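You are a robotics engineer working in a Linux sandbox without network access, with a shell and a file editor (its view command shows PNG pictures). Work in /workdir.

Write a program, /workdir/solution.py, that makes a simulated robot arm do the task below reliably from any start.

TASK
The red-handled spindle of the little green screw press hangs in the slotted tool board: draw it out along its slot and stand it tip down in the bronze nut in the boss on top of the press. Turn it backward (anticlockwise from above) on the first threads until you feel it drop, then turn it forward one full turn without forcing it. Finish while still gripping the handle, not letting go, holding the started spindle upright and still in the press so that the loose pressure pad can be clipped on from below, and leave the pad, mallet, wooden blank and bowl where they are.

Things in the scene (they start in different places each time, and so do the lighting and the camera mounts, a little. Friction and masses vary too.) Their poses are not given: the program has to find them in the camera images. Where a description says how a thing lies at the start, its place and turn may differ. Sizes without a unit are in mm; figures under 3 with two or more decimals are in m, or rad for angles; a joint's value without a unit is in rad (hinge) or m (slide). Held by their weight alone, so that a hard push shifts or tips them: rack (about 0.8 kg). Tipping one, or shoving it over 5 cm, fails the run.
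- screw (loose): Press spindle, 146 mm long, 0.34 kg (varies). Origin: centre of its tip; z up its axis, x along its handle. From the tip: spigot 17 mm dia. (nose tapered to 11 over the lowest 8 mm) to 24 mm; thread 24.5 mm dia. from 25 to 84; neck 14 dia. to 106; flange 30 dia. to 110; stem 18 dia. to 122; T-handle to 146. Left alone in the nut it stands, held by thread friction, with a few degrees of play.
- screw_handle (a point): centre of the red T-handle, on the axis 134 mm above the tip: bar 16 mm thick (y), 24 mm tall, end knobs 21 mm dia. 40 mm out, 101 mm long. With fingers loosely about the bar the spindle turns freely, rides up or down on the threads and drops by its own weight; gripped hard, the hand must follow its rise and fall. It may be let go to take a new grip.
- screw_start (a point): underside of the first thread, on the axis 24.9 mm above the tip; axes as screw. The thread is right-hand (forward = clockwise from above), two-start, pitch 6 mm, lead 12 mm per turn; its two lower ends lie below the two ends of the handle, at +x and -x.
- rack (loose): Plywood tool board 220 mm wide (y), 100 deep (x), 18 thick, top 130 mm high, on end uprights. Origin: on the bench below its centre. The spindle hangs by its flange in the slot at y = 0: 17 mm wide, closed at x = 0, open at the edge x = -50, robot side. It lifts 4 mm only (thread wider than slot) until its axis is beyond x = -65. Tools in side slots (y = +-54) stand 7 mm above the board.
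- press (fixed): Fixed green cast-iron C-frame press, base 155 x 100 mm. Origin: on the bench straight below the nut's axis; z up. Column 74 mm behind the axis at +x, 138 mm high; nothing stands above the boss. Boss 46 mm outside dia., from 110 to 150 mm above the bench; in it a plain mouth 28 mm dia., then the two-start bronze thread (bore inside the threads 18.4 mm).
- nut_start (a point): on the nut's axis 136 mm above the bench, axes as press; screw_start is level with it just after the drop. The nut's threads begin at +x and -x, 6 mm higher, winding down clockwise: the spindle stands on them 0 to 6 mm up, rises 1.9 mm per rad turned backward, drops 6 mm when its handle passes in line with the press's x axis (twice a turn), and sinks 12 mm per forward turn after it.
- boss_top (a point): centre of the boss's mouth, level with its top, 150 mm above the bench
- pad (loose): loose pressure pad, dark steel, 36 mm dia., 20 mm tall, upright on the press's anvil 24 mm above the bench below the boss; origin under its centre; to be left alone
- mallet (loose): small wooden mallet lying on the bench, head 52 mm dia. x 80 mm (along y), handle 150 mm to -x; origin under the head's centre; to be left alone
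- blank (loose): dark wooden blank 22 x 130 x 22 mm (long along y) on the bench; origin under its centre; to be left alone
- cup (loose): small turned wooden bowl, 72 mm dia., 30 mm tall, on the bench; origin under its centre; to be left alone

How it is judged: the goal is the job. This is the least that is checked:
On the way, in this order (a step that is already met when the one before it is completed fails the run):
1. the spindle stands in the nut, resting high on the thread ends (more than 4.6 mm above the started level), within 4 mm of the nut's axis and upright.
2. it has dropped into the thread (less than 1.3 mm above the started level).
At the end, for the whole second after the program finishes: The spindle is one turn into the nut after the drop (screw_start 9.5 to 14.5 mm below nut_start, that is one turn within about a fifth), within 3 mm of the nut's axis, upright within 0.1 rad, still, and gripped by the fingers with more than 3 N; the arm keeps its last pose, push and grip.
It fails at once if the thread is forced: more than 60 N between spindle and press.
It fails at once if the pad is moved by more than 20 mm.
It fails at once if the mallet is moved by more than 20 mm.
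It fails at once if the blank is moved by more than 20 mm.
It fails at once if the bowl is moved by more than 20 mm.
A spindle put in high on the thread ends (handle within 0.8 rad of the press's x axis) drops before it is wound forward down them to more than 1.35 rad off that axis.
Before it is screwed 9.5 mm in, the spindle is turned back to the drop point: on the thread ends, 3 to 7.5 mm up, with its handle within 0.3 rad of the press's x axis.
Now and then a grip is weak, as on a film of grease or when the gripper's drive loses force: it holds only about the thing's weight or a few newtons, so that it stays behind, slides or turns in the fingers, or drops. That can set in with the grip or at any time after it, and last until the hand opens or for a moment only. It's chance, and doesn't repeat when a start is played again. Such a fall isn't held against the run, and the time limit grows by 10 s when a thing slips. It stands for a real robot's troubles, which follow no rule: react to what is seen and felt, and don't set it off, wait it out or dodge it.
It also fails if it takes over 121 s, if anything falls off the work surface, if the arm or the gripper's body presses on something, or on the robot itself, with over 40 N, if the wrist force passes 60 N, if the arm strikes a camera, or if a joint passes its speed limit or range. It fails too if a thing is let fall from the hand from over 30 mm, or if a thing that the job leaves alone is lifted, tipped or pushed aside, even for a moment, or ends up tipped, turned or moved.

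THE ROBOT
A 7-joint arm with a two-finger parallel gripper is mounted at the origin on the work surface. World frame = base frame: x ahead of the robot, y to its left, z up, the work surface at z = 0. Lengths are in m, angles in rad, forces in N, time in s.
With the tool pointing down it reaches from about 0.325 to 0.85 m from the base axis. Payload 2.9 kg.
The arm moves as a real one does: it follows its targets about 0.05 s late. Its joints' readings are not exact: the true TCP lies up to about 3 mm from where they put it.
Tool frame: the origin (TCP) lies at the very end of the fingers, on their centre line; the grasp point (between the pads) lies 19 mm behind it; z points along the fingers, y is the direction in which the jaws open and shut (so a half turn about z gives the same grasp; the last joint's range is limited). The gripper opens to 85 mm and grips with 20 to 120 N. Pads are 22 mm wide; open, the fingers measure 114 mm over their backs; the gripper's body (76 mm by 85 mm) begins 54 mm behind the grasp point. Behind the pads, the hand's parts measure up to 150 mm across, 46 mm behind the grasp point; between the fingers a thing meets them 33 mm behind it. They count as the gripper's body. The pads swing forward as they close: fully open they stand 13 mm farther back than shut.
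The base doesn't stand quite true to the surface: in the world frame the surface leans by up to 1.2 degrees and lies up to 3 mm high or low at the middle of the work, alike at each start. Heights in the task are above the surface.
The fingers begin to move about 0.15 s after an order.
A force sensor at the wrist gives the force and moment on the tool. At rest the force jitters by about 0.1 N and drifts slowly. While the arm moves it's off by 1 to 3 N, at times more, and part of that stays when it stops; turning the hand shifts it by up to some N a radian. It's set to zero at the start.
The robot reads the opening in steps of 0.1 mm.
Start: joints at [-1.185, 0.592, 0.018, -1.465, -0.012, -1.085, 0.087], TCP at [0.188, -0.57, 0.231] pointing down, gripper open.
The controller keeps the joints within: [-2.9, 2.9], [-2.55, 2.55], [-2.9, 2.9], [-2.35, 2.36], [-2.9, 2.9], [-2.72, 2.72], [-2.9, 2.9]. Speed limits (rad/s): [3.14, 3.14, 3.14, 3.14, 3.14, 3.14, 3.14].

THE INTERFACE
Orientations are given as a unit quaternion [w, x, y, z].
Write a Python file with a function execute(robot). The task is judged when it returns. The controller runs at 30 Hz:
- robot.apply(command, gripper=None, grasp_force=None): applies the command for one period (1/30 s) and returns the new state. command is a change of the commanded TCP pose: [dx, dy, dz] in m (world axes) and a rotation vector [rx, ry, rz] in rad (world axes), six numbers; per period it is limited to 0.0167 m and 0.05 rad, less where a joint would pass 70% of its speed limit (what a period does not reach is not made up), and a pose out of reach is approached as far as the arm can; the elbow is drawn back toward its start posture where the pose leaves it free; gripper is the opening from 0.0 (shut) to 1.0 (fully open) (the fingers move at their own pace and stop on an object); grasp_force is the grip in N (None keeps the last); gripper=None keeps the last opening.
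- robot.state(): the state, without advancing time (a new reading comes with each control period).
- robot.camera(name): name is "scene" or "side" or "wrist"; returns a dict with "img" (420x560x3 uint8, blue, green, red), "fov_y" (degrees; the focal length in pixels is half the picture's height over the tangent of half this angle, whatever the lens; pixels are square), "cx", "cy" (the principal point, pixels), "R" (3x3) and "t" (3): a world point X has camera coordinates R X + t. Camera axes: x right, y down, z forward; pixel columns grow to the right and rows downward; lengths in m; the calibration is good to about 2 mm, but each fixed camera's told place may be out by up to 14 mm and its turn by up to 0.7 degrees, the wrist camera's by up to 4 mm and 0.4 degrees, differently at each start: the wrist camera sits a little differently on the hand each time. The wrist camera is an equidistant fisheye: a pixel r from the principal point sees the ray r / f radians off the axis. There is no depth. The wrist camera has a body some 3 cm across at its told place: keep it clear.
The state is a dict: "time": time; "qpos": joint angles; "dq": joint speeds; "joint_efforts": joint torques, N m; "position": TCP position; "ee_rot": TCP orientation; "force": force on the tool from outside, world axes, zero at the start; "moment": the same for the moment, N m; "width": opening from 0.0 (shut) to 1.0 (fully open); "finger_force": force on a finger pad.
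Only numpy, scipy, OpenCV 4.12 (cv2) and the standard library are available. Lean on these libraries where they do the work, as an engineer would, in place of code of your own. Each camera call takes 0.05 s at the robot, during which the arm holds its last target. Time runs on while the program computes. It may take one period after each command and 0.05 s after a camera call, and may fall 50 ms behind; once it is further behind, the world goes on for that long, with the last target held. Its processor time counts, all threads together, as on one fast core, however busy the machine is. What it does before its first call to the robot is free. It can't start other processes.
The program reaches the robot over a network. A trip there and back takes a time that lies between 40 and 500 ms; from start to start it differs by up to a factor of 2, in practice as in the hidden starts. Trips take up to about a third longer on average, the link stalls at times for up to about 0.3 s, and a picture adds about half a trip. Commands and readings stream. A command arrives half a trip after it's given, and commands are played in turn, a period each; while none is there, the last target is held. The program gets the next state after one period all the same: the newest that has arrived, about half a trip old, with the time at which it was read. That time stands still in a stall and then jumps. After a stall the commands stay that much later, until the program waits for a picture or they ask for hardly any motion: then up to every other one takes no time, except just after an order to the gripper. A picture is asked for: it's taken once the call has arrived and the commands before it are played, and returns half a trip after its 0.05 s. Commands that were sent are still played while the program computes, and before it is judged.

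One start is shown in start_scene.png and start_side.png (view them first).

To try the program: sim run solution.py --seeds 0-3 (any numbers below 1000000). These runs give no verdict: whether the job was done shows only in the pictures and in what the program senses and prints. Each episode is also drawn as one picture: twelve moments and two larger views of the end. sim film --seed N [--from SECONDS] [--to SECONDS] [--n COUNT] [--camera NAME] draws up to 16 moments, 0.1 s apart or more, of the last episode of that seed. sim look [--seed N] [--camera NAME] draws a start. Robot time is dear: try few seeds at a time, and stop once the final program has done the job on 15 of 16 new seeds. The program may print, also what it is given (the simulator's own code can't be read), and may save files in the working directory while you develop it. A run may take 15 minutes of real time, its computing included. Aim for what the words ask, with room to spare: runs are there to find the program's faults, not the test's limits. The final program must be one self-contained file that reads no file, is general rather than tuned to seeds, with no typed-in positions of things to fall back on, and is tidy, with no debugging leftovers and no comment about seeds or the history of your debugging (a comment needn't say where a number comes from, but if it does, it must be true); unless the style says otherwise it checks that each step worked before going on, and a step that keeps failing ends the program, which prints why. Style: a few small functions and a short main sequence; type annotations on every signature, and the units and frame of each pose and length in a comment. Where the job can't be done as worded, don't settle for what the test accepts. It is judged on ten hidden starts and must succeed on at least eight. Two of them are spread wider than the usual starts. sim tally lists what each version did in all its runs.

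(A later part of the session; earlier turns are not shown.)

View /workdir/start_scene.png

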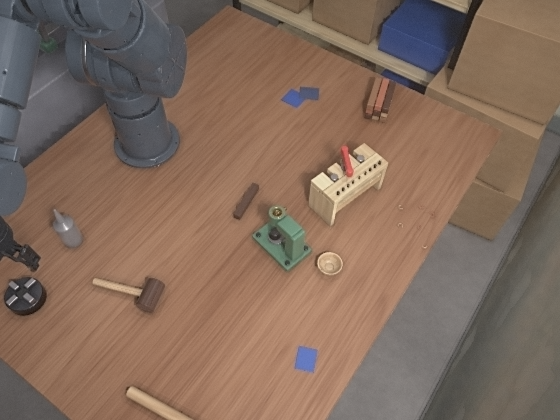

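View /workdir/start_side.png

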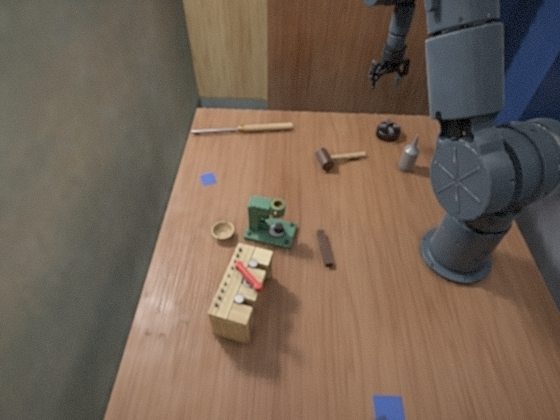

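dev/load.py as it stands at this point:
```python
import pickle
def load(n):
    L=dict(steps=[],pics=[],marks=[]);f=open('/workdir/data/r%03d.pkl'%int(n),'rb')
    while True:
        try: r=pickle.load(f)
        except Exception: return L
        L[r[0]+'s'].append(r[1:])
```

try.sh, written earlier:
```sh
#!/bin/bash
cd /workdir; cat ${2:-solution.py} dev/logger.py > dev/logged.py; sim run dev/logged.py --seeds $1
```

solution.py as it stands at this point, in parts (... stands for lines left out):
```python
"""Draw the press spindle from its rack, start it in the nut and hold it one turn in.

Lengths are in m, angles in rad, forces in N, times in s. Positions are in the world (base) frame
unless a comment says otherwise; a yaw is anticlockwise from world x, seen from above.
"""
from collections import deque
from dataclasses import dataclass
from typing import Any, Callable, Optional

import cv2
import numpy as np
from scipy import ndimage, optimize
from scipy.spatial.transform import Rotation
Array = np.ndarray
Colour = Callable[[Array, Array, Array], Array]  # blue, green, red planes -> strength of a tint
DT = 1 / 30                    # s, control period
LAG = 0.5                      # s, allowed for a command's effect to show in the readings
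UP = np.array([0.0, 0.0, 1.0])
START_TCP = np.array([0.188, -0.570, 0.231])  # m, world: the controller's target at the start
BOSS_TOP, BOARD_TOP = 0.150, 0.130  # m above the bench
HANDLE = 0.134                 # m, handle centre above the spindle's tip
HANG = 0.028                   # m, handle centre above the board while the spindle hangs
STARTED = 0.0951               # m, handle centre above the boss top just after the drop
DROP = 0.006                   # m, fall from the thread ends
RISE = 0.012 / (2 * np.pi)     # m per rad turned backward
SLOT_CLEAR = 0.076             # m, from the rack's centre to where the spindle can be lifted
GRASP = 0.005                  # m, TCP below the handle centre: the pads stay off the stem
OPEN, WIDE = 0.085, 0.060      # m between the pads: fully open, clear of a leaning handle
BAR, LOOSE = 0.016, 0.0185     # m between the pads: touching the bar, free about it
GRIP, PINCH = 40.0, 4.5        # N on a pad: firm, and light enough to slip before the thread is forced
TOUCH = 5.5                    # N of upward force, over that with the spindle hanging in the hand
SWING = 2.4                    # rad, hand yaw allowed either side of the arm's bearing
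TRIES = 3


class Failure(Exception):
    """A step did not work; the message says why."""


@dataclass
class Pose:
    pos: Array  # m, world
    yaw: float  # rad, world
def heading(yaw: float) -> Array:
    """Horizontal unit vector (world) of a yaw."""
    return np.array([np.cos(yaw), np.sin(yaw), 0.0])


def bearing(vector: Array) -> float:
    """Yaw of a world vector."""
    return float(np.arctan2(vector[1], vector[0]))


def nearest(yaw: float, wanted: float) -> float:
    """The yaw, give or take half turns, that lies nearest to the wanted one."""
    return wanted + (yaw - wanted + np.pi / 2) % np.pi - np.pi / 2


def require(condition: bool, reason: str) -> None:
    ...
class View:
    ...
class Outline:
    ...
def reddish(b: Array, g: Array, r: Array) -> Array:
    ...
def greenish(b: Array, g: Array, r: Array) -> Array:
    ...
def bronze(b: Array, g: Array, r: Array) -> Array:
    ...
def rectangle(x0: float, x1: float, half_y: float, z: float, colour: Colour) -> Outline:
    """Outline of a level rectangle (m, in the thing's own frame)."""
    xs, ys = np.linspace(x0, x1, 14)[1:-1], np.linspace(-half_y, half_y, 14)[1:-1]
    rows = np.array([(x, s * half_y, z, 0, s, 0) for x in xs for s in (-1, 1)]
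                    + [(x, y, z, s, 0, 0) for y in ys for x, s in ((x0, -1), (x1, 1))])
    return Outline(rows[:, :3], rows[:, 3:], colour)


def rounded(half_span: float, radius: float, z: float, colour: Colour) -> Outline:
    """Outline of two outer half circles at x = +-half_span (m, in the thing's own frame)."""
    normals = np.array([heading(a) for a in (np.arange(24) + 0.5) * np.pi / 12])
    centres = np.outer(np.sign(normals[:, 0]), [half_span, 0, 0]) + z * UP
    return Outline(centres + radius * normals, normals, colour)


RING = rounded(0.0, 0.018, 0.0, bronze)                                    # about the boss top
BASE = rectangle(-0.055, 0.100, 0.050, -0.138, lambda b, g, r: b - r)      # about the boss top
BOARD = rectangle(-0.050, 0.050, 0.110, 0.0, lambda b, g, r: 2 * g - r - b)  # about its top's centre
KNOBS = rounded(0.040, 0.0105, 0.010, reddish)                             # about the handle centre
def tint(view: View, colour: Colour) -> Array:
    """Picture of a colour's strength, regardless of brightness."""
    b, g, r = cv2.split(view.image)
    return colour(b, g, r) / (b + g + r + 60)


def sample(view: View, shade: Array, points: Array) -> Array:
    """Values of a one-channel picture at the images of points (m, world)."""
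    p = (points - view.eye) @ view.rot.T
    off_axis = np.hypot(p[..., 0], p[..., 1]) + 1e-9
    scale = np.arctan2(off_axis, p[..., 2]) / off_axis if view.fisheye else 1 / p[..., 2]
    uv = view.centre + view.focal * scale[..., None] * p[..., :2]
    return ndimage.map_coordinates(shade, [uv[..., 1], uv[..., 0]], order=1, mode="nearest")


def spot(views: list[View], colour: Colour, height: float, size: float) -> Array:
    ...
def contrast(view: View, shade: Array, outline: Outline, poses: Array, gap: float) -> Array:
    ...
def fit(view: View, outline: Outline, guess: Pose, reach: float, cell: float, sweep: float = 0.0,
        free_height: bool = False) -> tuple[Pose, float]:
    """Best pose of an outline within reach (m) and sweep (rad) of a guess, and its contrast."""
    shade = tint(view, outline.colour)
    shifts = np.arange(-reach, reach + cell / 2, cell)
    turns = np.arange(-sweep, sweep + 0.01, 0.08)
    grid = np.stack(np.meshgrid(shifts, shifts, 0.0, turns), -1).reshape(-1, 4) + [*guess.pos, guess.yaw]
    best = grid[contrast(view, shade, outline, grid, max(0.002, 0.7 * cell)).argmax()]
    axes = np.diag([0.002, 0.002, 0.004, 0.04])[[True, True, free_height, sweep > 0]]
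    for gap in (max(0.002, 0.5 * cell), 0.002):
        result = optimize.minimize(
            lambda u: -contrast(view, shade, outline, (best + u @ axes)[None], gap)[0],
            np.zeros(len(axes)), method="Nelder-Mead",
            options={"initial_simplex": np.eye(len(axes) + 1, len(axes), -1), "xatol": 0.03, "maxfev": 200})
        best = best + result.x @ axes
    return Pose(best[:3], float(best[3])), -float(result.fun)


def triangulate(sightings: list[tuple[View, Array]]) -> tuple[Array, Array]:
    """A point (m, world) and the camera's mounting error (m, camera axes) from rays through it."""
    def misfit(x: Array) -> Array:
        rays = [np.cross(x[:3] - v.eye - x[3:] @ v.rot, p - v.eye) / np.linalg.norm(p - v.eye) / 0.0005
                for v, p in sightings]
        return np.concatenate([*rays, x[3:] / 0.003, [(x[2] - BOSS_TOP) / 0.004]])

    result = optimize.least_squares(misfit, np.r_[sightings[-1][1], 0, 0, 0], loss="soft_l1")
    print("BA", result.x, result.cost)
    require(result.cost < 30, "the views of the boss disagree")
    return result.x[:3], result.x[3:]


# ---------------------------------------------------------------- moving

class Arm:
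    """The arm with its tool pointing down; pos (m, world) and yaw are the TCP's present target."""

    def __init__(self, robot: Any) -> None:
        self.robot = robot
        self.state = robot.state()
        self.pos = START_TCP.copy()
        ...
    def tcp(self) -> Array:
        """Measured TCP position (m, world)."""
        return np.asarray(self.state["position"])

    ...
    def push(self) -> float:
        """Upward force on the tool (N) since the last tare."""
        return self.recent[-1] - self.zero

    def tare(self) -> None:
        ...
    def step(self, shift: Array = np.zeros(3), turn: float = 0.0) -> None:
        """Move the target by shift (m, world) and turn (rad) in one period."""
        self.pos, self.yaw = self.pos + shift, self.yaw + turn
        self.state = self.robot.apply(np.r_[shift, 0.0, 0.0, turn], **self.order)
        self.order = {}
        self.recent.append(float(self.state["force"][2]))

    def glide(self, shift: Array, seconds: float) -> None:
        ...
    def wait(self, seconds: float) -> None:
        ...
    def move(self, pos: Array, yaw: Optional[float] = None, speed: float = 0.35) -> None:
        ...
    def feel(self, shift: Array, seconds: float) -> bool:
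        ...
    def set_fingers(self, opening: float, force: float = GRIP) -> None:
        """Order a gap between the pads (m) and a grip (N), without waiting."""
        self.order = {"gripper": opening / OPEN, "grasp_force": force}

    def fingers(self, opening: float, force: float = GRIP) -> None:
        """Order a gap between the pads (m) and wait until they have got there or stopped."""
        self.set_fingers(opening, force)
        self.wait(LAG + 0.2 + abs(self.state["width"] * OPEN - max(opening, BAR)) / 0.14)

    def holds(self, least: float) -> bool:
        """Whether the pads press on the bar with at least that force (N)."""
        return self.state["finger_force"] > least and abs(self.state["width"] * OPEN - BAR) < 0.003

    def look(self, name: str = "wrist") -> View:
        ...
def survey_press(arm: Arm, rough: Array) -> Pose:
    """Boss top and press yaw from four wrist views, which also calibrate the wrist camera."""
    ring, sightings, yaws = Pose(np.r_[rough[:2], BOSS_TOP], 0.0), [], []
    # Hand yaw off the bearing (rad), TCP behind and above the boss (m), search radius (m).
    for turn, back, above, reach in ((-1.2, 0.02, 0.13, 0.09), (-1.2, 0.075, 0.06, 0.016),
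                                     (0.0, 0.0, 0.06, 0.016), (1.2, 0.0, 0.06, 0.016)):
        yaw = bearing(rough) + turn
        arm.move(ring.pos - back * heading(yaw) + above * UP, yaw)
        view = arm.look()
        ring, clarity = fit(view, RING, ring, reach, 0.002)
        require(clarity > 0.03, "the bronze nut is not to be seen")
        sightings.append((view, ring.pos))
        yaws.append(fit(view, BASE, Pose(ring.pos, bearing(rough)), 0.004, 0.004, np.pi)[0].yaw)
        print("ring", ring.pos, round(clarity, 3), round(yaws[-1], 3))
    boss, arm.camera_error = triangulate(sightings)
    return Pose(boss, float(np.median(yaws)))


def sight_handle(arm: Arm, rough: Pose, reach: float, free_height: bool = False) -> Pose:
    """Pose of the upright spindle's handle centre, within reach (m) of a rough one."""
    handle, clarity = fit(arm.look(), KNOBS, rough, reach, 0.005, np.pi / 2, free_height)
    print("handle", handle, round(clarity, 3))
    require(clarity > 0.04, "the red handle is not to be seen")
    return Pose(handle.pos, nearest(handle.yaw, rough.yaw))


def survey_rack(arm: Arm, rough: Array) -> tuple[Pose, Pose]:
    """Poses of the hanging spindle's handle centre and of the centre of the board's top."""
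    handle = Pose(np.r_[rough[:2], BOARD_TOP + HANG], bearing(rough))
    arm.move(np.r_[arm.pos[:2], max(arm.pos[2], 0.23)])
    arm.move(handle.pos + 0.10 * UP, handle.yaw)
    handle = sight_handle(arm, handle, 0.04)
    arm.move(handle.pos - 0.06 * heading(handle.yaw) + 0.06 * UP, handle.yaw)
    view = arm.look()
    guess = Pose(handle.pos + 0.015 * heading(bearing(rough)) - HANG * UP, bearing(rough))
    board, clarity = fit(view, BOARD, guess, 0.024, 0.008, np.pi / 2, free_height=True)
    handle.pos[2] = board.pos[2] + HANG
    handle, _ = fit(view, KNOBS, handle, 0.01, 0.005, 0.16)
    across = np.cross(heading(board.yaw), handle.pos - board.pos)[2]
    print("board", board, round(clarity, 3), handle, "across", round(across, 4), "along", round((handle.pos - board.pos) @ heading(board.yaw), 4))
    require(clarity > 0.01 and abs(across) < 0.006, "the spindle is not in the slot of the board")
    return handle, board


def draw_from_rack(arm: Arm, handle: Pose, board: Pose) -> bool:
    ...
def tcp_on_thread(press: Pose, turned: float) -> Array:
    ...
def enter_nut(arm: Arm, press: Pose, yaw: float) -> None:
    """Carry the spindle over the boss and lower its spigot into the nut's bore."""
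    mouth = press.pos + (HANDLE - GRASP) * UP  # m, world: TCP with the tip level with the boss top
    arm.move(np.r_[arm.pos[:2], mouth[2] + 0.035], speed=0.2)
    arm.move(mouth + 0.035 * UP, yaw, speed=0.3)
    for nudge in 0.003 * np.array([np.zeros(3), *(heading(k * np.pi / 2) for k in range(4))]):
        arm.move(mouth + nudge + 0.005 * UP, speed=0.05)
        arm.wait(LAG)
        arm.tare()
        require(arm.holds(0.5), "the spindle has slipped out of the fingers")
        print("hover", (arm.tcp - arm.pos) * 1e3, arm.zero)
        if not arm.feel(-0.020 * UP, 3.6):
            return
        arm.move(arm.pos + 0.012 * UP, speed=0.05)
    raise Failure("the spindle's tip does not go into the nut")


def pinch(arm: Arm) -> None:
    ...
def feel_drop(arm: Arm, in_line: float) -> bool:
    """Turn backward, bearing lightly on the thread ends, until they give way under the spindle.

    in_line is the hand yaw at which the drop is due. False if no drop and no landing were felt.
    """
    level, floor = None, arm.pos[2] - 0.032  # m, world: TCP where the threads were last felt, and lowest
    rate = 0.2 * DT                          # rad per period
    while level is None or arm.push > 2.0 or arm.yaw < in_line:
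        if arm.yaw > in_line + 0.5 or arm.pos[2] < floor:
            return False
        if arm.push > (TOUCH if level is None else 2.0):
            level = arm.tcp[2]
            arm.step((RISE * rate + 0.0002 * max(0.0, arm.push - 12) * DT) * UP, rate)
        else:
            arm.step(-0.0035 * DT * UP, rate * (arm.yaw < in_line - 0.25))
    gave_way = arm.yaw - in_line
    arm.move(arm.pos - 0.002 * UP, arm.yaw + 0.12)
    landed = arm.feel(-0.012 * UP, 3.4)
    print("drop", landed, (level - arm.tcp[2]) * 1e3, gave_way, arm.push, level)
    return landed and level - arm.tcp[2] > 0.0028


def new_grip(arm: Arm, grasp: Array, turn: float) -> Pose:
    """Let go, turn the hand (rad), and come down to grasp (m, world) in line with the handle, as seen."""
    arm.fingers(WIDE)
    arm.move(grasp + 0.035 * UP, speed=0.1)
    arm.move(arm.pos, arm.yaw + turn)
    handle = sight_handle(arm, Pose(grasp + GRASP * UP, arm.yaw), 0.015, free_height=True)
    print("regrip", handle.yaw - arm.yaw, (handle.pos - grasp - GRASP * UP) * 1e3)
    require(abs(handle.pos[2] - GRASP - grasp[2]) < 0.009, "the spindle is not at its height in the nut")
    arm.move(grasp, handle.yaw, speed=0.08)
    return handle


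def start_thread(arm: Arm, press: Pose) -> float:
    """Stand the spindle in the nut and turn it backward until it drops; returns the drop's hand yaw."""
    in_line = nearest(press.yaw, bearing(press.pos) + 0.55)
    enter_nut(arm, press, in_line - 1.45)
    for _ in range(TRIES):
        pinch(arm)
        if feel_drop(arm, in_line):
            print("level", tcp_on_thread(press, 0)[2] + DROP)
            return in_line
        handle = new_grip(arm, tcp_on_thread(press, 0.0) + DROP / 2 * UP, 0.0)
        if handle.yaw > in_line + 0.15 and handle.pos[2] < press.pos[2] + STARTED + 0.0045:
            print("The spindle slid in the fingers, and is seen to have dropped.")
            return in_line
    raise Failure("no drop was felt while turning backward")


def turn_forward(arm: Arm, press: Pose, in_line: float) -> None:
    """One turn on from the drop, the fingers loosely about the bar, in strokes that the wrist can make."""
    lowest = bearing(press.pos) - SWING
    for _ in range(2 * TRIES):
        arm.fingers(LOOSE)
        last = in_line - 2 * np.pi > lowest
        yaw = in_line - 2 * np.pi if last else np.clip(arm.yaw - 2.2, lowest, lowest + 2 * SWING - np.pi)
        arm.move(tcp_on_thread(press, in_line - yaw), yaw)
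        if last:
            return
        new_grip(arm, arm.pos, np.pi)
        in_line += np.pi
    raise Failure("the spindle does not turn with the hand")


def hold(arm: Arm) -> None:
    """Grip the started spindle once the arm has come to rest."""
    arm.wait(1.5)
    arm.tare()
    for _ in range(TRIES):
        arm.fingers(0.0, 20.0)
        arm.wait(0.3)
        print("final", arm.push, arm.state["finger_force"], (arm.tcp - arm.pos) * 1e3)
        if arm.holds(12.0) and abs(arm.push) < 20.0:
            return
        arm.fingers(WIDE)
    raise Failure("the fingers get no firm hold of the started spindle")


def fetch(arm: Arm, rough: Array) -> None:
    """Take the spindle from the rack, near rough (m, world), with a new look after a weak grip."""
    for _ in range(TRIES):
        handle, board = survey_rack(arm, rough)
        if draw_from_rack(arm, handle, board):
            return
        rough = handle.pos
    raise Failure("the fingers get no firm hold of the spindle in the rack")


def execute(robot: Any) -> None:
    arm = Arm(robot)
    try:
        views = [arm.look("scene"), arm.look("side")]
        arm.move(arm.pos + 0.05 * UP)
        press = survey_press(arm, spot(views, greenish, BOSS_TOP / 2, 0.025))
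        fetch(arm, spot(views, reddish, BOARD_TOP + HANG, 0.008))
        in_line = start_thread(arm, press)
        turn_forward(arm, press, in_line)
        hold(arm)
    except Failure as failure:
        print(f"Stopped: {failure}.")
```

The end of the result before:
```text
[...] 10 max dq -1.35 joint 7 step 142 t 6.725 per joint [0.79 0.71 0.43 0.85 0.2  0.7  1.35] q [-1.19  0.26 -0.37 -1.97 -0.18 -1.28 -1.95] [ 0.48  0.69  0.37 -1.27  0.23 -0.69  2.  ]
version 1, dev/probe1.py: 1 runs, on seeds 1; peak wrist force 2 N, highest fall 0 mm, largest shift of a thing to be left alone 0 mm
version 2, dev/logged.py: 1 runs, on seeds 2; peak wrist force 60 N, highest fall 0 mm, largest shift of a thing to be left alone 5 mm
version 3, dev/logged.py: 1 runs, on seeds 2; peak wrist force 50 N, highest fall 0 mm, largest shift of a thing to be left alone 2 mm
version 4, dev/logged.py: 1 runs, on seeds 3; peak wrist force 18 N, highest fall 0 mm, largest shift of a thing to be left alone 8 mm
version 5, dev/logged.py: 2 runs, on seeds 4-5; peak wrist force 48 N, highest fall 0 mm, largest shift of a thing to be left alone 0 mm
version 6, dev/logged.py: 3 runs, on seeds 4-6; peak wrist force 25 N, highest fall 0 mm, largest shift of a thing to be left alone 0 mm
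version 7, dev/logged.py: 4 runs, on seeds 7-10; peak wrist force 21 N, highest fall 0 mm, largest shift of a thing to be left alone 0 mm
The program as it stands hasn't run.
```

```bash
cd /workdir; cat > dev/v7.py <<'E'
import sys,pickle;sys.path[:0]=['dev','.']
from solution import *
from load import load
np.set_printoptions(precision=3,suppress=True,linewidth=180)
def mk(c,f):
    rot=np.asarray(c['R'])
    return View(cv2.GaussianBlur(c['img'].astype(np.float32),(0,0),1.),rot,-rot.T@c['t'],210/np.tan(np.radians(c['fov_y'])/2),np.array([c['cx'],c['cy']]),f)
def sp(views,colour,height,size):
    cell = 0.005
    grid = np.stack(np.meshgrid(np.arange(0.2, 0.86, cell), np.arange(-0.6, 0.6, cell), height), -1)[:, :, 0]
    score = np.zeros(grid.shape[:2])
    for view in views:
        plan = sample(view, tint(view, colour), grid)
        plan = ndimage.gaussian_filter(np.maximum(plan - np.median(plan), 0), size / cell)
        score += ndimage.maximum_filter(plan, 7)
    s=ndimage.gaussian_filter(score, 2).ravel();G=grid.reshape(-1,3);p=G[s.argmax()];s2=s*(np.linalg.norm(G-p,axis=1)>.14)
    return p[:2],round(s.max(),3),round(s2.max()/s.max(),2),G[s2.argmax()][:2]
ims=[]
for n in map(int,sys.argv[1:]):
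    L=load(n);F=[mk(p[1],False) for p in L['pics'][:2]]
    S=L['steps'];d=[]
    for i,s in enumerate(S):
        if s[1] is not None and abs(s[1]-s[3]['width'])>.1:
            d.append(next(k for k in range(60) if abs(S[min(i+k,len(S)-1)][3]['width']-s[3]['width'])>.005))
    v=mk(L['pics'][7][1],True);st=L['pics'][7][3];R=Rotation.from_quat(st['ee_rot'],scalar_first=True)
    h=st['position']+.06*R.apply([1,0,0]);h[2]=.13;b=bearing(h);g=h+.015*heading(b)
    sh=np.arange(-.032,.033,.008);grid=np.stack(np.meshgrid(sh,sh,0.,np.arange(-1.57,1.58,.08)),-1).reshape(-1,4)+[*g,b]
    c=contrast(v,tint(v,BOARD.colour),BOARD,grid,.0056);k=c.argmax();far=(np.abs(grid[:,3]-grid[k,3])>.2)|(np.linalg.norm(grid[:,:2]-grid[k,:2],axis=1)>.015)
    print(n,sp(F,greenish,.075,.025),sp(F,reddish,.158,.008),'delay',d,'board',c[k].round(3),(c[far].max()/c[k]).round(2))
    ims.append(L['pics'][7][1]['img'])
while len(ims)%3: ims.append(ims[0]*0)
cv2.imwrite('pics/a.png',np.vstack([np.hstack(ims[i:i+3]) for i in range(0,len(ims),3)]))
E
python3 dev/v7.py 4 5 6 7 8 9 10
```

View /workdir/pics/a.png

```text
4 (array([ 0.61, -0.13]), np.float64(0.055), np.float64(0.4), array([ 0.665, -0.26 ])) (array([0.56, 0.13]), np.float64(0.247), np.float64(0.3), array([0.34, 0.33])) delay [11, 16, 11, 11, 10, 11, 11, 12] board 0.046 0.46
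5 (array([0.525, 0.06 ]), np.float64(0.066), np.float64(0.35), array([0.445, 0.175])) (array([ 0.485, -0.205]), np.float64(0.308), np.float64(0.31), array([ 0.785, -0.145])) delay [15, 18, 12, 12, 13, 14] board 0.031 0.5
6 (array([ 0.55, -0.07]), np.float64(0.06), np.float64(0.34), array([ 0.59 , -0.205])) (array([0.57 , 0.205]), np.float64(0.304), np.float64(0.33), array([ 0.795, -0.145])) delay [10, 12, 10, 10, 10, 10] board 0.026 0.93
7 (array([0.46 , 0.315]), np.float64(0.058), np.float64(0.12), array([0.5 , 0.18])) (array([ 0.585, -0.225]), np.float64(0.31), np.float64(0.3), array([ 0.79 , -0.145])) delay [14, 20, 14, 17, 15, 14] board 0.029 0.6
8 (array([0.535, 0.345]), np.float64(0.061), np.float64(0.12), array([0.42 , 0.425])) (array([ 0.63, -0.24]), np.float64(0.195), np.float64(0.46), array([ 0.795, -0.115])) delay [11, 15, 10, 11, 10, 13] board 0.034 0.69
9 (array([ 0.495, -0.085]), np.float64(0.045), np.float64(0.43), array([0.43, 0.04])) (array([0.56 , 0.215]), np.float64(0.257), np.float64(0.34), array([ 0.785, -0.17 ])) delay [10, 14, 10, 9, 9, 10] board 0.043 0.49
10 (array([ 0.58, -0.28]), np.float64(0.032), np.float64(0.43), array([ 0.515, -0.155])) (array([0.47 , 0.105]), np.float64(0.199), np.float64(0.42), array([ 0.79, -0.13])) delay [14, 17, 14, 14, 14, 14] board 0.047 0.42
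```

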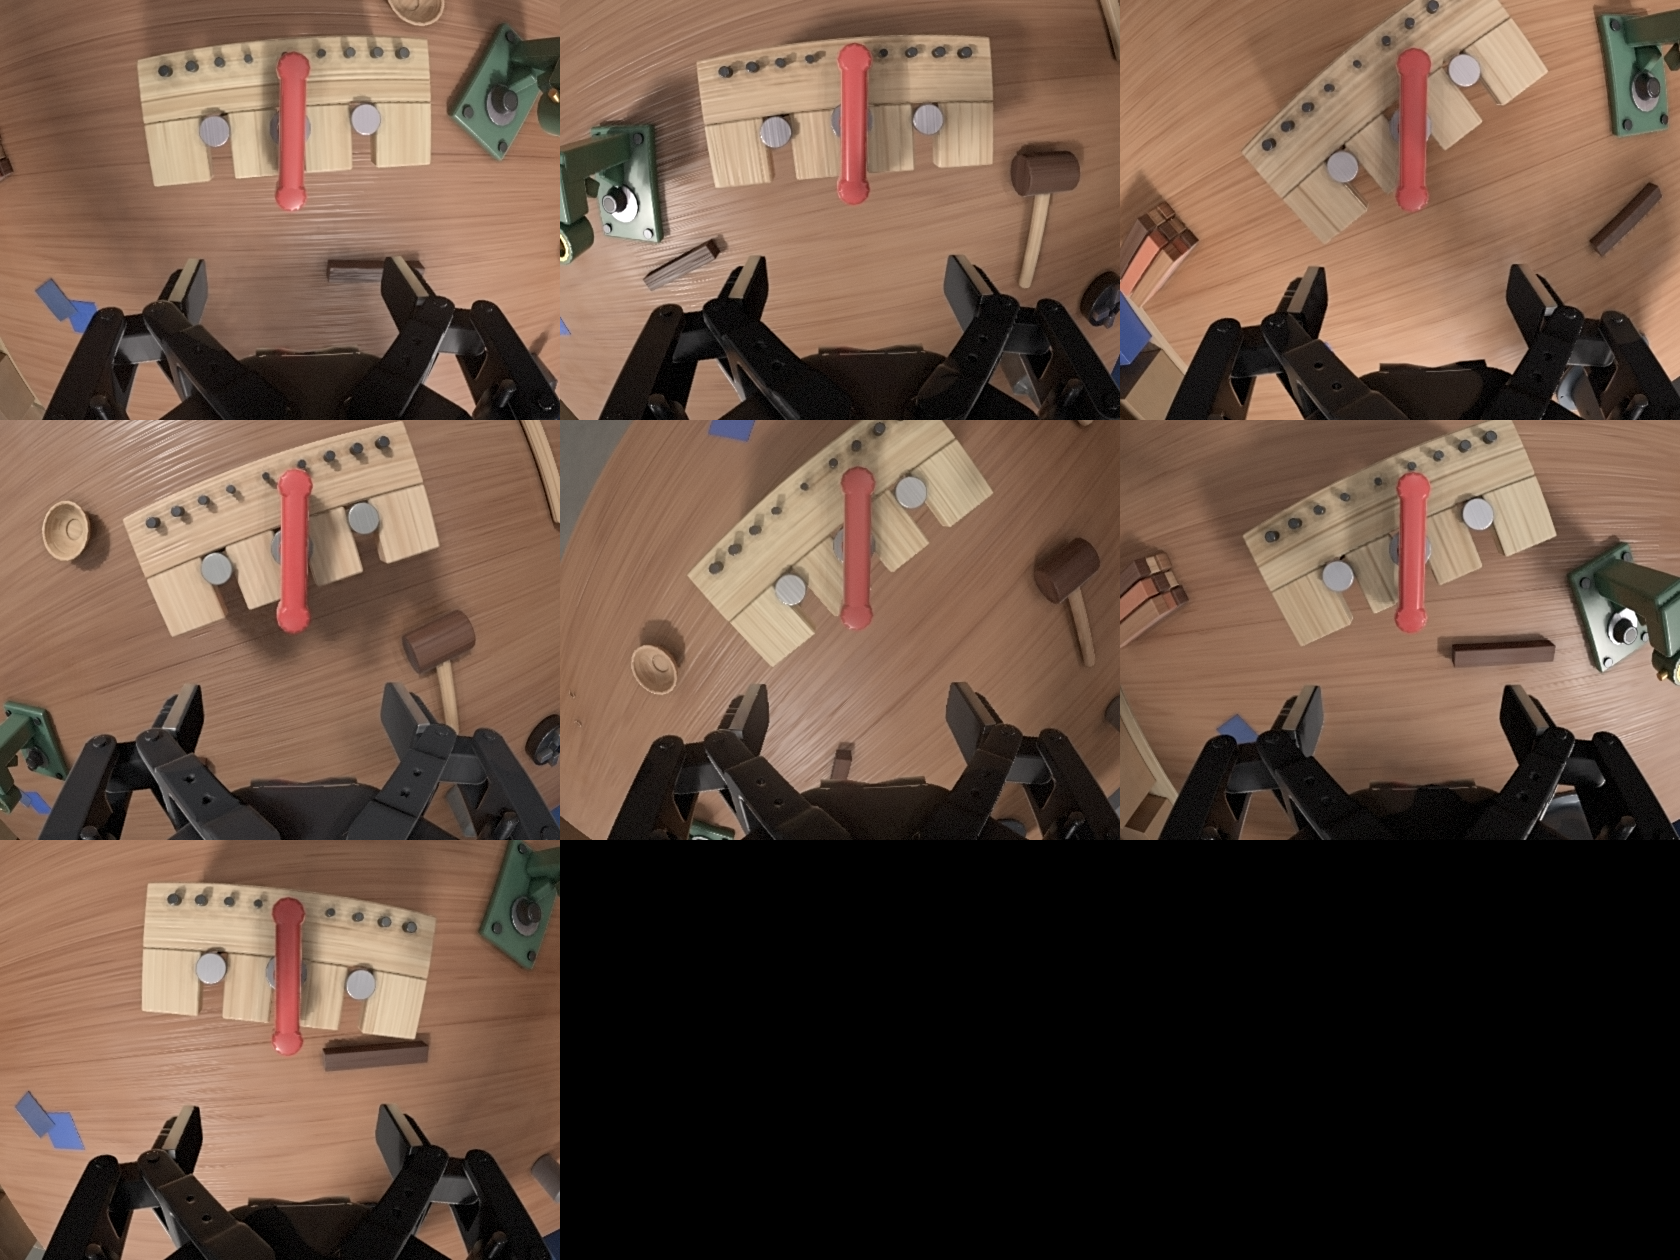

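```bash
cd /workdir; cat > solution.py <<'E'
"""Draw the press spindle from its rack, start it in the nut and hold it one turn in.

Lengths are in m, angles in rad, forces in N, times in s. Positions are in the world (base) frame
unless a comment says otherwise; a yaw is anticlockwise from world x, seen from above.
"""
from collections import deque
from dataclasses import dataclass
from typing import Any, Callable, Optional

import cv2
import numpy as np
from scipy import ndimage, optimize
from scipy.spatial.transform import Rotation

Array = np.ndarray
Colour = Callable[[Array, Array, Array], Array]  # blue, green, red planes -> strength of a tint

DT = 1 / 30                    # s, control period
LAG = 0.7                      # s, allowed for a command's effect to show in the readings
UP = np.array([0.0, 0.0, 1.0])
START_TCP = np.array([0.188, -0.570, 0.231])  # m, world: the controller's target at the start

BOSS_TOP = 0.150               # m above the bench
BOARD_TOP = 0.130              # m above the bench
HANDLE = 0.134                 # m, handle centre above the spindle's tip
HANG = 0.028                   # m, handle centre above the board while the spindle hangs
STARTED = 0.0951               # m, handle centre above the boss top just after the drop
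DROP = 0.006                   # m, fall from the thread ends
RISE = 0.012 / (2 * np.pi)     # m per rad turned backward
SLOT_CLEAR = 0.076             # m, from the rack's centre to where the spindle can be lifted
GRASP = 0.005                  # m, TCP below the handle centre: the pads stay off the stem

OPEN, WIDE = 0.085, 0.060      # m between the pads: fully open, clear of a leaning handle
BAR, LOOSE = 0.016, 0.0185     # m between the pads: touching the bar, free about it
GRIP, PINCH = 40.0, 4.5        # N on a pad: firm, and light enough to slip before the thread is forced
TOUCH = 5.5                    # N of upward force that counts as a touch
SWING = 2.4                    # rad, hand yaw allowed either side of the arm's bearing
TRIES = 3


class Failure(Exception):
    """A step did not work; the message says why."""


@dataclass
class Pose:
    pos: Array  # m, world
    yaw: float  # rad, world


def require(condition: bool, reason: str) -> None:
    if not condition:
        raise Failure(reason)


def heading(yaw: float) -> Array:
    """Horizontal unit vector (world) of a yaw."""
    return np.array([np.cos(yaw), np.sin(yaw), 0.0])


def bearing(vector: Array) -> float:
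    """Yaw of a world vector."""
    return float(np.arctan2(vector[1], vector[0]))


def nearest(yaw: float, wanted: float) -> float:
    """The yaw, give or take half turns, that lies nearest to the wanted one."""
    return wanted + (yaw - wanted + np.pi / 2) % np.pi - np.pi / 2


# ---------------------------------------------------------------- seeing

@dataclass
class View:
    image: Array   # blue, green, red, slightly blurred
    rot: Array     # world axes -> camera axes
    eye: Array     # m, world
    focal: float   # pixels
    centre: Array  # pixels
    fisheye: bool


@dataclass
class Outline:
    points: Array   # m, in the thing's own frame
    normals: Array  # outward unit vectors, same frame
    colour: Colour  # stronger inside the outline than outside


def reddish(b: Array, g: Array, r: Array) -> Array:
    return r + b - 2 * g


def greenish(b: Array, g: Array, r: Array) -> Array:
    return np.maximum(np.minimum(g - r, g - b), 0)


def colder_than_wood(b: Array, g: Array, r: Array) -> Array:
    return b - r


def bronze(b: Array, g: Array, r: Array) -> Array:
    return np.minimum(r - b, r / 4) - 3 * greenish(b, g, r)


def plywood(b: Array, g: Array, r: Array) -> Array:
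    return np.clip(2 * g - r - b, -0.16 * r, 0.12 * r)


def rectangle(x0: float, x1: float, half_y: float, z: float, colour: Colour) -> Outline:
    """Outline of a level rectangle (m, in the thing's own frame)."""
    xs, ys = np.linspace(x0, x1, 14)[1:-1], np.linspace(-half_y, half_y, 14)[1:-1]
    rows = np.array([(x, s * half_y, z, 0, s, 0) for x in xs for s in (-1, 1)]
                    + [(x, y, z, s, 0, 0) for y in ys for x, s in ((x0, -1), (x1, 1))])
    return Outline(rows[:, :3], rows[:, 3:], colour)


def rounded(half_span: float, radius: float, z: float, colour: Colour) -> Outline:
    """Outline of two outer half circles at x = +-half_span (m, in the thing's own frame)."""
    normals = np.array([heading(a) for a in (np.arange(24) + 0.5) * np.pi / 12])
    centres = np.outer(np.sign(normals[:, 0]), [half_span, 0, 0]) + z * UP
    return Outline(centres + radius * normals, normals, colour)


RING = rounded(0.0, 0.018, 0.0, bronze)                           # origin: the boss top
BASE = rectangle(-0.055, 0.100, 0.050, -0.138, colder_than_wood)  # origin: the boss top
BOARD = rectangle(-0.050, 0.050, 0.110, 0.0, plywood)             # origin: the centre of the board's top
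KNOBS = rounded(0.040, 0.0105, 0.0115, reddish)                   # origin: the handle centre


def tint(view: View, colour: Colour) -> Array:
    """Picture of a colour's strength, regardless of brightness."""
    b, g, r = cv2.split(view.image)
    return colour(b, g, r) / (b + g + r + 60)


def sample(view: View, shade: Array, points: Array) -> Array:
    """Values of a one-channel picture at the images of points (m, world)."""
    p = (points - view.eye) @ view.rot.T
    off_axis = np.hypot(p[..., 0], p[..., 1]) + 1e-9
    scale = np.arctan2(off_axis, p[..., 2]) / off_axis if view.fisheye else 1 / p[..., 2]
    uv = view.centre + view.focal * scale[..., None] * p[..., :2]
    return ndimage.map_coordinates(shade, [uv[..., 1], uv[..., 0]], order=1, mode="nearest")


def spot(views: list[View], colour: Colour, height: float, size: float) -> Array:
    """Rough place (m, world), at that height, of the strongest patch of a colour of radius size (m)."""
    cell = 0.005
    xs, ys = np.arange(0.2, 0.86, cell), np.arange(-0.6, 0.6, cell)  # m, world: the reach ahead of the robot
    grid = np.stack(np.meshgrid(xs, ys, height), -1)[:, :, 0]
    score = np.zeros(grid.shape[:2])
    for view in views:
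        plan = sample(view, tint(view, colour), grid)
        plan = ndimage.gaussian_filter(np.maximum(plan - np.median(plan), 0), size / cell)
        score += ndimage.maximum_filter(plan, 7)
    return grid.reshape(-1, 3)[ndimage.gaussian_filter(score, 2).argmax()]


def contrast(view: View, shade: Array, outline: Outline, poses: Array, gap: float) -> Array:
    """Tint a gap (m) inside an outline less that outside, for rows of x, y, z (m, world) and yaw."""
    sides = np.stack([outline.points - gap * outline.normals, outline.points + gap * outline.normals])
    turns = Rotation.from_rotvec(poses[:, 3:] * UP).as_matrix()
    values = sample(view, shade, sides @ turns.transpose(0, 2, 1)[:, None] + poses[:, None, None, :3])
    return (values[:, 0] - values[:, 1]).mean(axis=1)


def fit(view: View, outline: Outline, guess: Pose, reach: float, cell: float, sweep: float = 0.0,
        free_height: bool = False) -> tuple[Pose, float]:
    """Best pose of an outline, and its contrast, sought in cells (m) within reach (m) and sweep (rad)."""
    shade = tint(view, outline.colour)
    shifts = np.arange(-reach, reach + cell / 2, cell)
    turns = np.arange(-sweep, sweep + 0.01, 0.08)
    grid = np.stack(np.meshgrid(shifts, shifts, 0.0, turns), -1).reshape(-1, 4) + [*guess.pos, guess.yaw]
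    best = grid[contrast(view, shade, outline, grid, max(0.002, 0.7 * cell)).argmax()]
    axes = np.diag([0.002, 0.002, 0.004, 0.04])[[True, True, free_height, sweep > 0]]
    options = {"initial_simplex": np.eye(len(axes) + 1, len(axes), -1), "xatol": 0.03, "maxfev": 200}
    for gap in (max(0.002, 0.5 * cell), 0.002):
        result = optimize.minimize(lambda u: -contrast(view, shade, outline, (best + u @ axes)[None], gap)[0],
                                   np.zeros(len(axes)), method="Nelder-Mead", options=options)
        best = best + result.x @ axes
    return Pose(best[:3], float(best[3])), -float(result.fun)


def triangulate(sightings: list[tuple[View, Array]]) -> tuple[Array, Array]:
    """The boss top (m, world) and the camera's mounting error (m, camera axes) from points on its rays."""
    def misfit(x: Array) -> Array:
        rays = [np.cross(x[:3] - v.eye - x[3:] @ v.rot, p - v.eye) / np.linalg.norm(p - v.eye) / 0.0005
                for v, p in sightings]
        return np.concatenate([*rays, x[3:] / 0.003, [(x[2] - BOSS_TOP) / 0.004]])

    result = optimize.least_squares(misfit, np.r_[sightings[-1][1], 0, 0, 0], loss="soft_l1")
    require(result.cost < 30, "the views of the boss disagree")
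    return result.x[:3], result.x[3:]


# ---------------------------------------------------------------- moving

class Arm:
    """The arm with its tool pointing down; pos (m, world) and yaw are the TCP's present target."""

    def __init__(self, robot: Any) -> None:
        self.robot = robot
        self.state = robot.state()
        self.pos = START_TCP.copy()
        self.yaw = bearing(Rotation.from_quat(self.state["ee_rot"], scalar_first=True).apply([1, 0, 0]))
        self.recent = deque([0.0], maxlen=8)  # N, the last readings of the upward force
        self.zero = 0.0                       # N, the reading taken as no contact
        self.camera_error = np.zeros(3)       # m, camera axes: the wrist camera's true place less the told
        self.order: dict[str, float] = {}     # gripper order that goes with the next step

    @property
    def tcp(self) -> Array:
        """Measured TCP position (m, world)."""
        return np.array(self.state["position"])

    @property
    def push(self) -> float:
        """Upward force on the tool (N) since the last tare."""
        return self.recent[-1] - self.zero

    def tare(self) -> None:
        self.zero = float(np.mean(self.recent))

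    def step(self, shift: Array, turn: float = 0.0) -> None:
        """Move the target by shift (m, world) and turn (rad) in one period."""
        self.pos, self.yaw = self.pos + shift, self.yaw + turn
        self.state = self.robot.apply(np.r_[shift, 0.0, 0.0, turn], **self.order)
        self.order = {}
        self.recent.append(float(self.state["force"][2]))

    def glide(self, shift: Array, seconds: float, stop_at: float = np.inf) -> bool:
        """Move by shift (m, world) at an even pace; True if an upward push of stop_at (N) cut it short."""
        count = round(seconds / DT)
        for _ in range(count):
            self.step(shift / count)
            if self.push > stop_at:
                return True
        return False

    def wait(self, seconds: float) -> None:
        self.glide(np.zeros(3), seconds)

    def move(self, pos: Array, yaw: Optional[float] = None, speed: float = 0.35) -> None:
        """Ease to pos (m, world) and yaw at up to speed (m/s): straight if near, else round the base."""
        start, turn = self.pos, 0.0 if yaw is None else yaw - self.yaw
        distance, swing = np.linalg.norm(pos - start), bearing(pos) - bearing(start)
        cruise = max(distance / speed, abs(turn) / 1.35, abs(turn - swing) / 1.35, 0.1)
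        ramp = min(0.4, cruise + 0.1)
        times = np.arange(DT / 2, cruise + ramp, DT)
        pace = np.sin(np.pi / 2 * np.minimum(1, np.minimum(times, times[::-1]) / ramp)) ** 2
        pace /= pace.sum()
        for share, done in zip(pace, np.cumsum(pace)):
            point = start + done * (pos - start)
            if distance > 0.15:
                radius = (1 - done) * np.hypot(*start[:2]) + done * np.hypot(*pos[:2])
                point = radius * heading(bearing(start) + done * swing) + point[2] * UP
            self.step(point - self.pos, turn * share)

    def set_fingers(self, opening: float, force: float = GRIP) -> None:
        """Order a gap between the pads (m) and a grip (N), without waiting."""
        self.order = {"gripper": opening / OPEN, "grasp_force": force}

    def fingers(self, opening: float, force: float = GRIP) -> None:
        """Order a gap between the pads (m) and wait until they have got there or stopped."""
        self.set_fingers(opening, force)
        self.wait(LAG + 0.1 + abs(self.state["width"] * OPEN - max(opening, BAR)) / 0.14)

    def holds(self, least: float) -> bool:
        """Whether the pads press on the bar with at least that force (N)."""
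        return self.state["finger_force"] > least and abs(self.state["width"] * OPEN - BAR) < 0.003

    def look(self, name: str = "wrist") -> View:
        """A picture with the arm at rest; a move that the arm's reach cut short is noticed here."""
        on_hand = name == "wrist"
        self.wait(0.25 * on_hand)
        shot = self.robot.camera(name)
        self.state = self.robot.state()
        if np.linalg.norm(self.tcp - self.pos) > 0.008 and np.abs(self.state["dq"]).max() < 0.1:
            self.pos = self.tcp
        rot, image = np.asarray(shot["R"]), shot["img"].astype(np.float32)
        eye = (self.camera_error * on_hand - np.asarray(shot["t"])) @ rot
        focal = image.shape[0] / 2 / np.tan(np.radians(shot["fov_y"]) / 2)
        centre = np.array([shot["cx"], shot["cy"]])
        return View(cv2.GaussianBlur(image, (0, 0), 1.0), rot, eye, focal, centre, on_hand)


# ---------------------------------------------------------------- finding the things

def survey_press(arm: Arm, rough: Array) -> Pose:
    """Boss top and press yaw from four wrist views, which also calibrate the wrist camera."""
    ahead = bearing(rough)
    ring, sightings, yaws = Pose(np.r_[rough[:2], BOSS_TOP] - 0.025 * heading(ahead), 0.0), [], []
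    # Hand yaw off the bearing (rad), TCP behind and above the boss (m), search radius (m).
    for turn, back, above, reach in ((-1.2, 0.03, 0.13, 0.11), (-1.2, 0.075, 0.06, 0.016),
                                     (0.0, 0.0, 0.06, 0.016), (1.2, 0.0, 0.06, 0.016)):
        arm.move(ring.pos - back * heading(ahead + turn) + above * UP, ahead + turn)
        view = arm.look()
        ring, clarity = fit(view, RING, ring, reach, 0.002)
        require(clarity > 0.03, "the bronze nut is not to be seen")
        sightings.append((view, ring.pos))
        yaws.append(nearest(fit(view, BASE, Pose(ring.pos, ahead), 0.004, 0.004, np.pi)[0].yaw, ahead))
    boss, arm.camera_error = triangulate(sightings)
    return Pose(boss, float(np.median([nearest(yaw, yaws[1]) for yaw in yaws])))


def find_handle(view: View, rough: Pose, reach: float, free_height: bool = False) -> Pose:
    """Pose of the upright spindle's handle centre, within reach (m) of a rough one."""
    handle, clarity = fit(view, KNOBS, rough, reach, 0.005, np.pi / 2, free_height)
    require(clarity > 0.04, "the red handle is not to be seen")
    return Pose(handle.pos, nearest(handle.yaw, rough.yaw))


def survey_rack(arm: Arm, rough: Array) -> tuple[Pose, Pose]:
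    """Poses of the hanging spindle's handle centre and of the centre of the board's top."""
    ahead = bearing(rough)
    handle, slot = Pose(np.r_[rough[:2], BOARD_TOP + HANG], ahead), ahead
    arm.move(np.r_[arm.pos[:2], max(arm.pos[2], handle.pos[2] + 0.07)])
    for attempt in range(TRIES + 1):
        above, reach = (0.11, 0.045) if attempt == 0 else (0.05 + 0.015 * attempt, 0.015)  # m
        arm.move(handle.pos - 0.05 * heading(slot) + above * UP, slot)
        view = arm.look()
        handle = find_handle(view, Pose(handle.pos, ahead), reach)
        guess = Pose(handle.pos + 0.02 * heading(slot) - HANG * UP, ahead)
        board, clarity = fit(view, BOARD, guess, 0.032, 0.008, np.pi / 2, free_height=True)
        in_slot = abs(np.cross(heading(board.yaw), handle.pos - board.pos)[2]) < 0.005
        if clarity > 0.01 and in_slot and abs(board.pos[2] - BOARD_TOP) < 0.015:
            slot, handle.pos[2] = board.yaw, board.pos[2] + HANG
            if attempt > 0:
                return find_handle(view, handle, 0.005), board
    raise Failure("the spindle is not to be seen in the slot of the board")


# ---------------------------------------------------------------- the job

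def draw_from_rack(arm: Arm, handle: Pose, board: Pose) -> bool:
    """Grip the spindle and draw it out along its slot; False if the grip proves weak in the slot.

    The hand creeps along the slot all the while: starting from rest, the friction in the joints
    would make it dip hard onto the board.
    """
    out = -heading(board.yaw)
    creep = 0.004 * out                 # m/s, world
    grasp = handle.pos - GRASP * UP     # m, world: TCP as the pads meet the bar
    arm.move(grasp - 0.065 * out + 0.022 * UP, handle.yaw)
    arm.glide(grasp - 1.25 * creep - arm.pos, 2.6)
    arm.glide(0.6 * creep, 0.6)
    arm.set_fingers(0.0)
    arm.glide(0.6 * creep, 0.6)
    arm.tare()
    arm.glide(0.3 * creep, 0.3)
    if not arm.glide(2.0 * creep - 0.003 * UP, 2.0, TOUCH):  # a sound grip can press the flange on the board
        return False
    arm.glide(0.006 * out + (grasp[2] + 0.0016 - arm.pos[2]) * UP, 0.8)
    if not arm.holds(GRIP / 2):
        return False
    arm.move(arm.pos + out * (SLOT_CLEAR + (board.pos - arm.pos) @ out), speed=0.035)
    return True


def fetch(arm: Arm, rough: Array) -> None:
    """Take the spindle from the rack near rough (m, world), looking anew after a weak grip."""
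    for _ in range(TRIES):
        handle, board = survey_rack(arm, rough)
        if draw_from_rack(arm, handle, board):
            return
        print("The grip in the rack is weak: taking a new one.")
        arm.fingers(OPEN)
        rough = handle.pos
    raise Failure("the fingers get no firm hold of the spindle in the rack")


def enter_nut(arm: Arm, press: Pose, yaw: float) -> None:
    """Carry the spindle over the boss and lower its spigot into the nut's bore, the hand at that yaw."""
    mouth = press.pos + (HANDLE - GRASP) * UP  # m, world: TCP with the tip level with the boss top
    arm.move(np.r_[arm.pos[:2], mouth[2] + 0.035], speed=0.2)
    arm.move(mouth + 0.035 * UP, yaw, speed=0.3)
    for nudge in 0.003 * np.array([np.zeros(3), *(heading(k * np.pi / 2) for k in range(4))]):
        arm.move(mouth + nudge + 0.005 * UP, speed=0.05)
        arm.wait(LAG)
        arm.tare()
        require(arm.holds(0.5), "the spindle has slipped out of the fingers")
        if not arm.glide(-0.020 * UP, 3.6, TOUCH):
            return
        arm.move(arm.pos + 0.012 * UP, speed=0.05)
    raise Failure("the spindle's tip does not go into the nut")


def pinch(arm: Arm) -> None:
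    """Set the fingers to carry the spindle but let it slide under a push of some 10 to 20 N."""
    opening = BAR - 0.00022
    for _ in range(TRIES):
        arm.fingers(opening)
        excess = arm.state["finger_force"] - PINCH
        if abs(excess) < 1.5:
            return
        if excess < GRIP / 2:  # more than that is a late reading of the firm grip
            opening += np.clip(excess / 25000, -0.0001, 0.0001)  # the pads yield 1 mm to 25 N


def feel_drop(arm: Arm, in_line: float) -> bool:
    """Turn backward, bearing lightly on the thread ends, until they give way under the spindle.

    in_line is the hand yaw at which the drop is due. False unless a lower landing is felt after it.
    """
    level, floor = None, arm.pos[2] - 0.032  # m, world: TCP where the threads were last felt, and lowest
    rate, bearing_on = 0.2 * DT, 2.0         # rad per period; N of push while the threads carry it
    while level is None or arm.push > bearing_on or arm.yaw < in_line:
        if arm.yaw > in_line + 0.5 or arm.pos[2] < floor:
            return False
        if arm.push > (TOUCH if level is None else bearing_on):
            level = arm.tcp[2]
            relief = 0.0002 * max(0.0, arm.push - 12.0) * DT  # m per period
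            arm.step((RISE * rate + relief) * UP, rate)
        else:
            arm.step(-0.0035 * DT * UP, rate if arm.yaw < in_line - 0.25 else 0.0)
    arm.move(arm.pos - 0.002 * UP, arm.yaw + 0.12)
    if not arm.glide(-0.012 * UP, 3.4, TOUCH) or level - arm.tcp[2] < DROP / 3:
        return False
    print(f"Felt the spindle drop by {1000 * (level - arm.tcp[2]):.1f} mm.")
    return True


def grasp_on_thread(press: Pose, turned: float) -> Array:
    """TCP (m, world) that holds a spindle which is turned forward by that angle from the drop."""
    return press.pos + (STARTED - RISE * turned - GRASP) * UP


def new_grip(arm: Arm, grasp: Array, turn: float) -> Pose:
    """Let go, turn the hand (rad), and come down to grasp (m, world) astride the handle; returns its pose."""
    arm.fingers(WIDE)
    arm.move(grasp + 0.035 * UP, speed=0.1)
    arm.move(arm.pos, arm.yaw + turn)
    handle = find_handle(arm.look(), Pose(grasp + GRASP * UP, arm.yaw), 0.015, free_height=True)
    require(abs(handle.pos[2] - GRASP - grasp[2]) < 0.009, "the spindle is not at its height in the nut")
    arm.move(grasp, handle.yaw, speed=0.08)
    return handle


def start_thread(arm: Arm, press: Pose) -> float:
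    """Stand the spindle in the nut and turn it backward until it drops; returns the drop's hand yaw."""
    in_line = nearest(press.yaw, bearing(press.pos) + 0.55)
    enter_nut(arm, press, in_line - 1.45)
    for _ in range(TRIES):
        pinch(arm)
        if feel_drop(arm, in_line):
            return in_line
        print("The spindle slid in the fingers: taking a new grip.")
        handle = new_grip(arm, grasp_on_thread(press, 0.0) + DROP / 2 * UP, 0.0)
        if handle.yaw > in_line + 0.15 and handle.pos[2] < press.pos[2] + STARTED + 0.75 * DROP:
            print("It is seen to have dropped.")
            return in_line
    raise Failure("the spindle does not drop when it is turned backward")


def turn_forward(arm: Arm, press: Pose, in_line: float) -> None:
    """One turn on from the drop (at hand yaw in_line), the fingers loosely about the bar, in strokes."""
    lowest = bearing(press.pos) - SWING
    for _ in range(2 * TRIES):
        arm.fingers(LOOSE)
        end = in_line - 2 * np.pi
        yaw = end if end > lowest else np.clip(arm.yaw - 2.2, lowest, lowest + 2 * SWING - np.pi)
        arm.move(grasp_on_thread(press, in_line - yaw), yaw)
        if end > lowest:
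            return
        handle = new_grip(arm, arm.pos, np.pi)
        in_line += np.pi
        depth = press.pos[2] + STARTED - handle.pos[2]
        print(f"Turned {in_line - handle.yaw:.2f} rad forward; seen {1000 * depth:.1f} mm in.")
    raise Failure("the spindle does not turn with the hand")


def hold(arm: Arm) -> None:
    """Grip the started spindle once the arm has come to rest."""
    arm.wait(1.5)
    arm.tare()
    for _ in range(TRIES):
        arm.fingers(0.0, 20.0)
        arm.wait(0.2)
        if arm.holds(12.0) and abs(arm.push) < 20.0:
            print(f"Holding the spindle one turn in with {arm.state['finger_force']:.0f} N.")
            return
        print("The last grip is weak or strained: taking a new one.")
        arm.fingers(WIDE)
    raise Failure("the fingers get no firm hold of the started spindle")


def execute(robot: Any) -> None:
    arm = Arm(robot)
    try:
        views = [arm.look("scene"), arm.look("side")]
        arm.move(arm.pos + 0.05 * UP)
        press = survey_press(arm, spot(views, greenish, BOSS_TOP / 2, 0.025))
        fetch(arm, spot(views, reddish, BOARD_TOP + HANG, 0.008))
        in_line = start_thread(arm, press)
        turn_forward(arm, press, in_line)
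        hold(arm)
    except Failure as failure:
        print(f"Stopped: {failure}.")
E
python3 dev/v7.py 4 5 6 7 8 9 10 | sed 's/.*board/board/'
cat > dev/inject.py <<'E'


# ---- development fault injection: a spoilt grip at chosen places ----
_sf = Arm.set_fingers; _fd = feel_drop; _st = Arm.step; _hold = hold; _C = dict(rack=0, drop=0, final=0, at=None)
def _set(self, opening, force=GRIP):
    if opening == 0.0 and force == GRIP and _C['rack'] == 0: _C['rack'] = 1; opening = 0.01597
    if opening == 0.0 and force == 20.0 and _C['final'] == 0: _C['final'] = 1; opening = 0.0159
    _sf(self, opening, force)
def feel_drop(arm, in_line):
    _C['drop'] += 1
    _C['at'] = in_line + WHEN if _C['drop'] == 1 else None
    return _fd(arm, in_line)
def _step(self, shift, turn=0.0):
    if _C['at'] is not None and self.yaw > _C['at']: _C['at'] = None; _sf(self, 0.0163)
    _st(self, shift, turn)
Arm.set_fingers = _set; Arm.step = _step
def hold(arm):
    _hold(arm); arm.look()
E
(cat solution.py dev/inject.py; echo "WHEN=-1.3") > dev/inj1.py; (cat solution.py dev/inject.py; echo "WHEN=-0.2") > dev/inj2.py
dev/try.sh 11 dev/inj1.py; dev/try.sh 12 dev/inj2.py
```

```text
board 0.046 0.47
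board 0.03 0.52
board 0.027 0.49
board 0.029 0.53
board 0.033 0.58
board 0.041 0.47
board 0.047 0.44
seed 11: stopped at 57.29 s: the force at the wrist passed 60 N (57.29 s, 0.47 s of it while the program computed)
  peaks (forces smoothed over 0.04 s; joint_speed as a share of its limit): {'wrist_N': 60.28, 'joint_speed': 0.45}
  printed:
    log 11
    21.0 [512] The grip in the rack is weak: taking a new one.
    53.8 [1462] Felt the spindle drop by 3.4 mm.
seed 11 drawn, picture: /workdir/pics/film_14_11.png
1 run
seed 12: ran (78.2 s, 0.53 s of it while the program computed)
  peaks (forces smoothed over 0.04 s; joint_speed as a share of its limit): {'wrist_N': 17.7, 'joint_speed': 0.41}
  printed:
    log 12
    22.5 [546] The grip in the rack is weak: taking a new one.
    53.1 [1428] The spindle slid in the fingers: taking a new grip.
    56.9 [1525] It is seen to have dropped.
    66.9 [1807] Turned 2.87 rad forward; seen 4.7 mm in.
    73.5 [2004] The last grip is weak or strained: taking a new one.
    75.9 [2076] Holding the spindle one turn in with 22 N.
seed 12 drawn, picture: /workdir/pics/film_15_12.png
1 run
```

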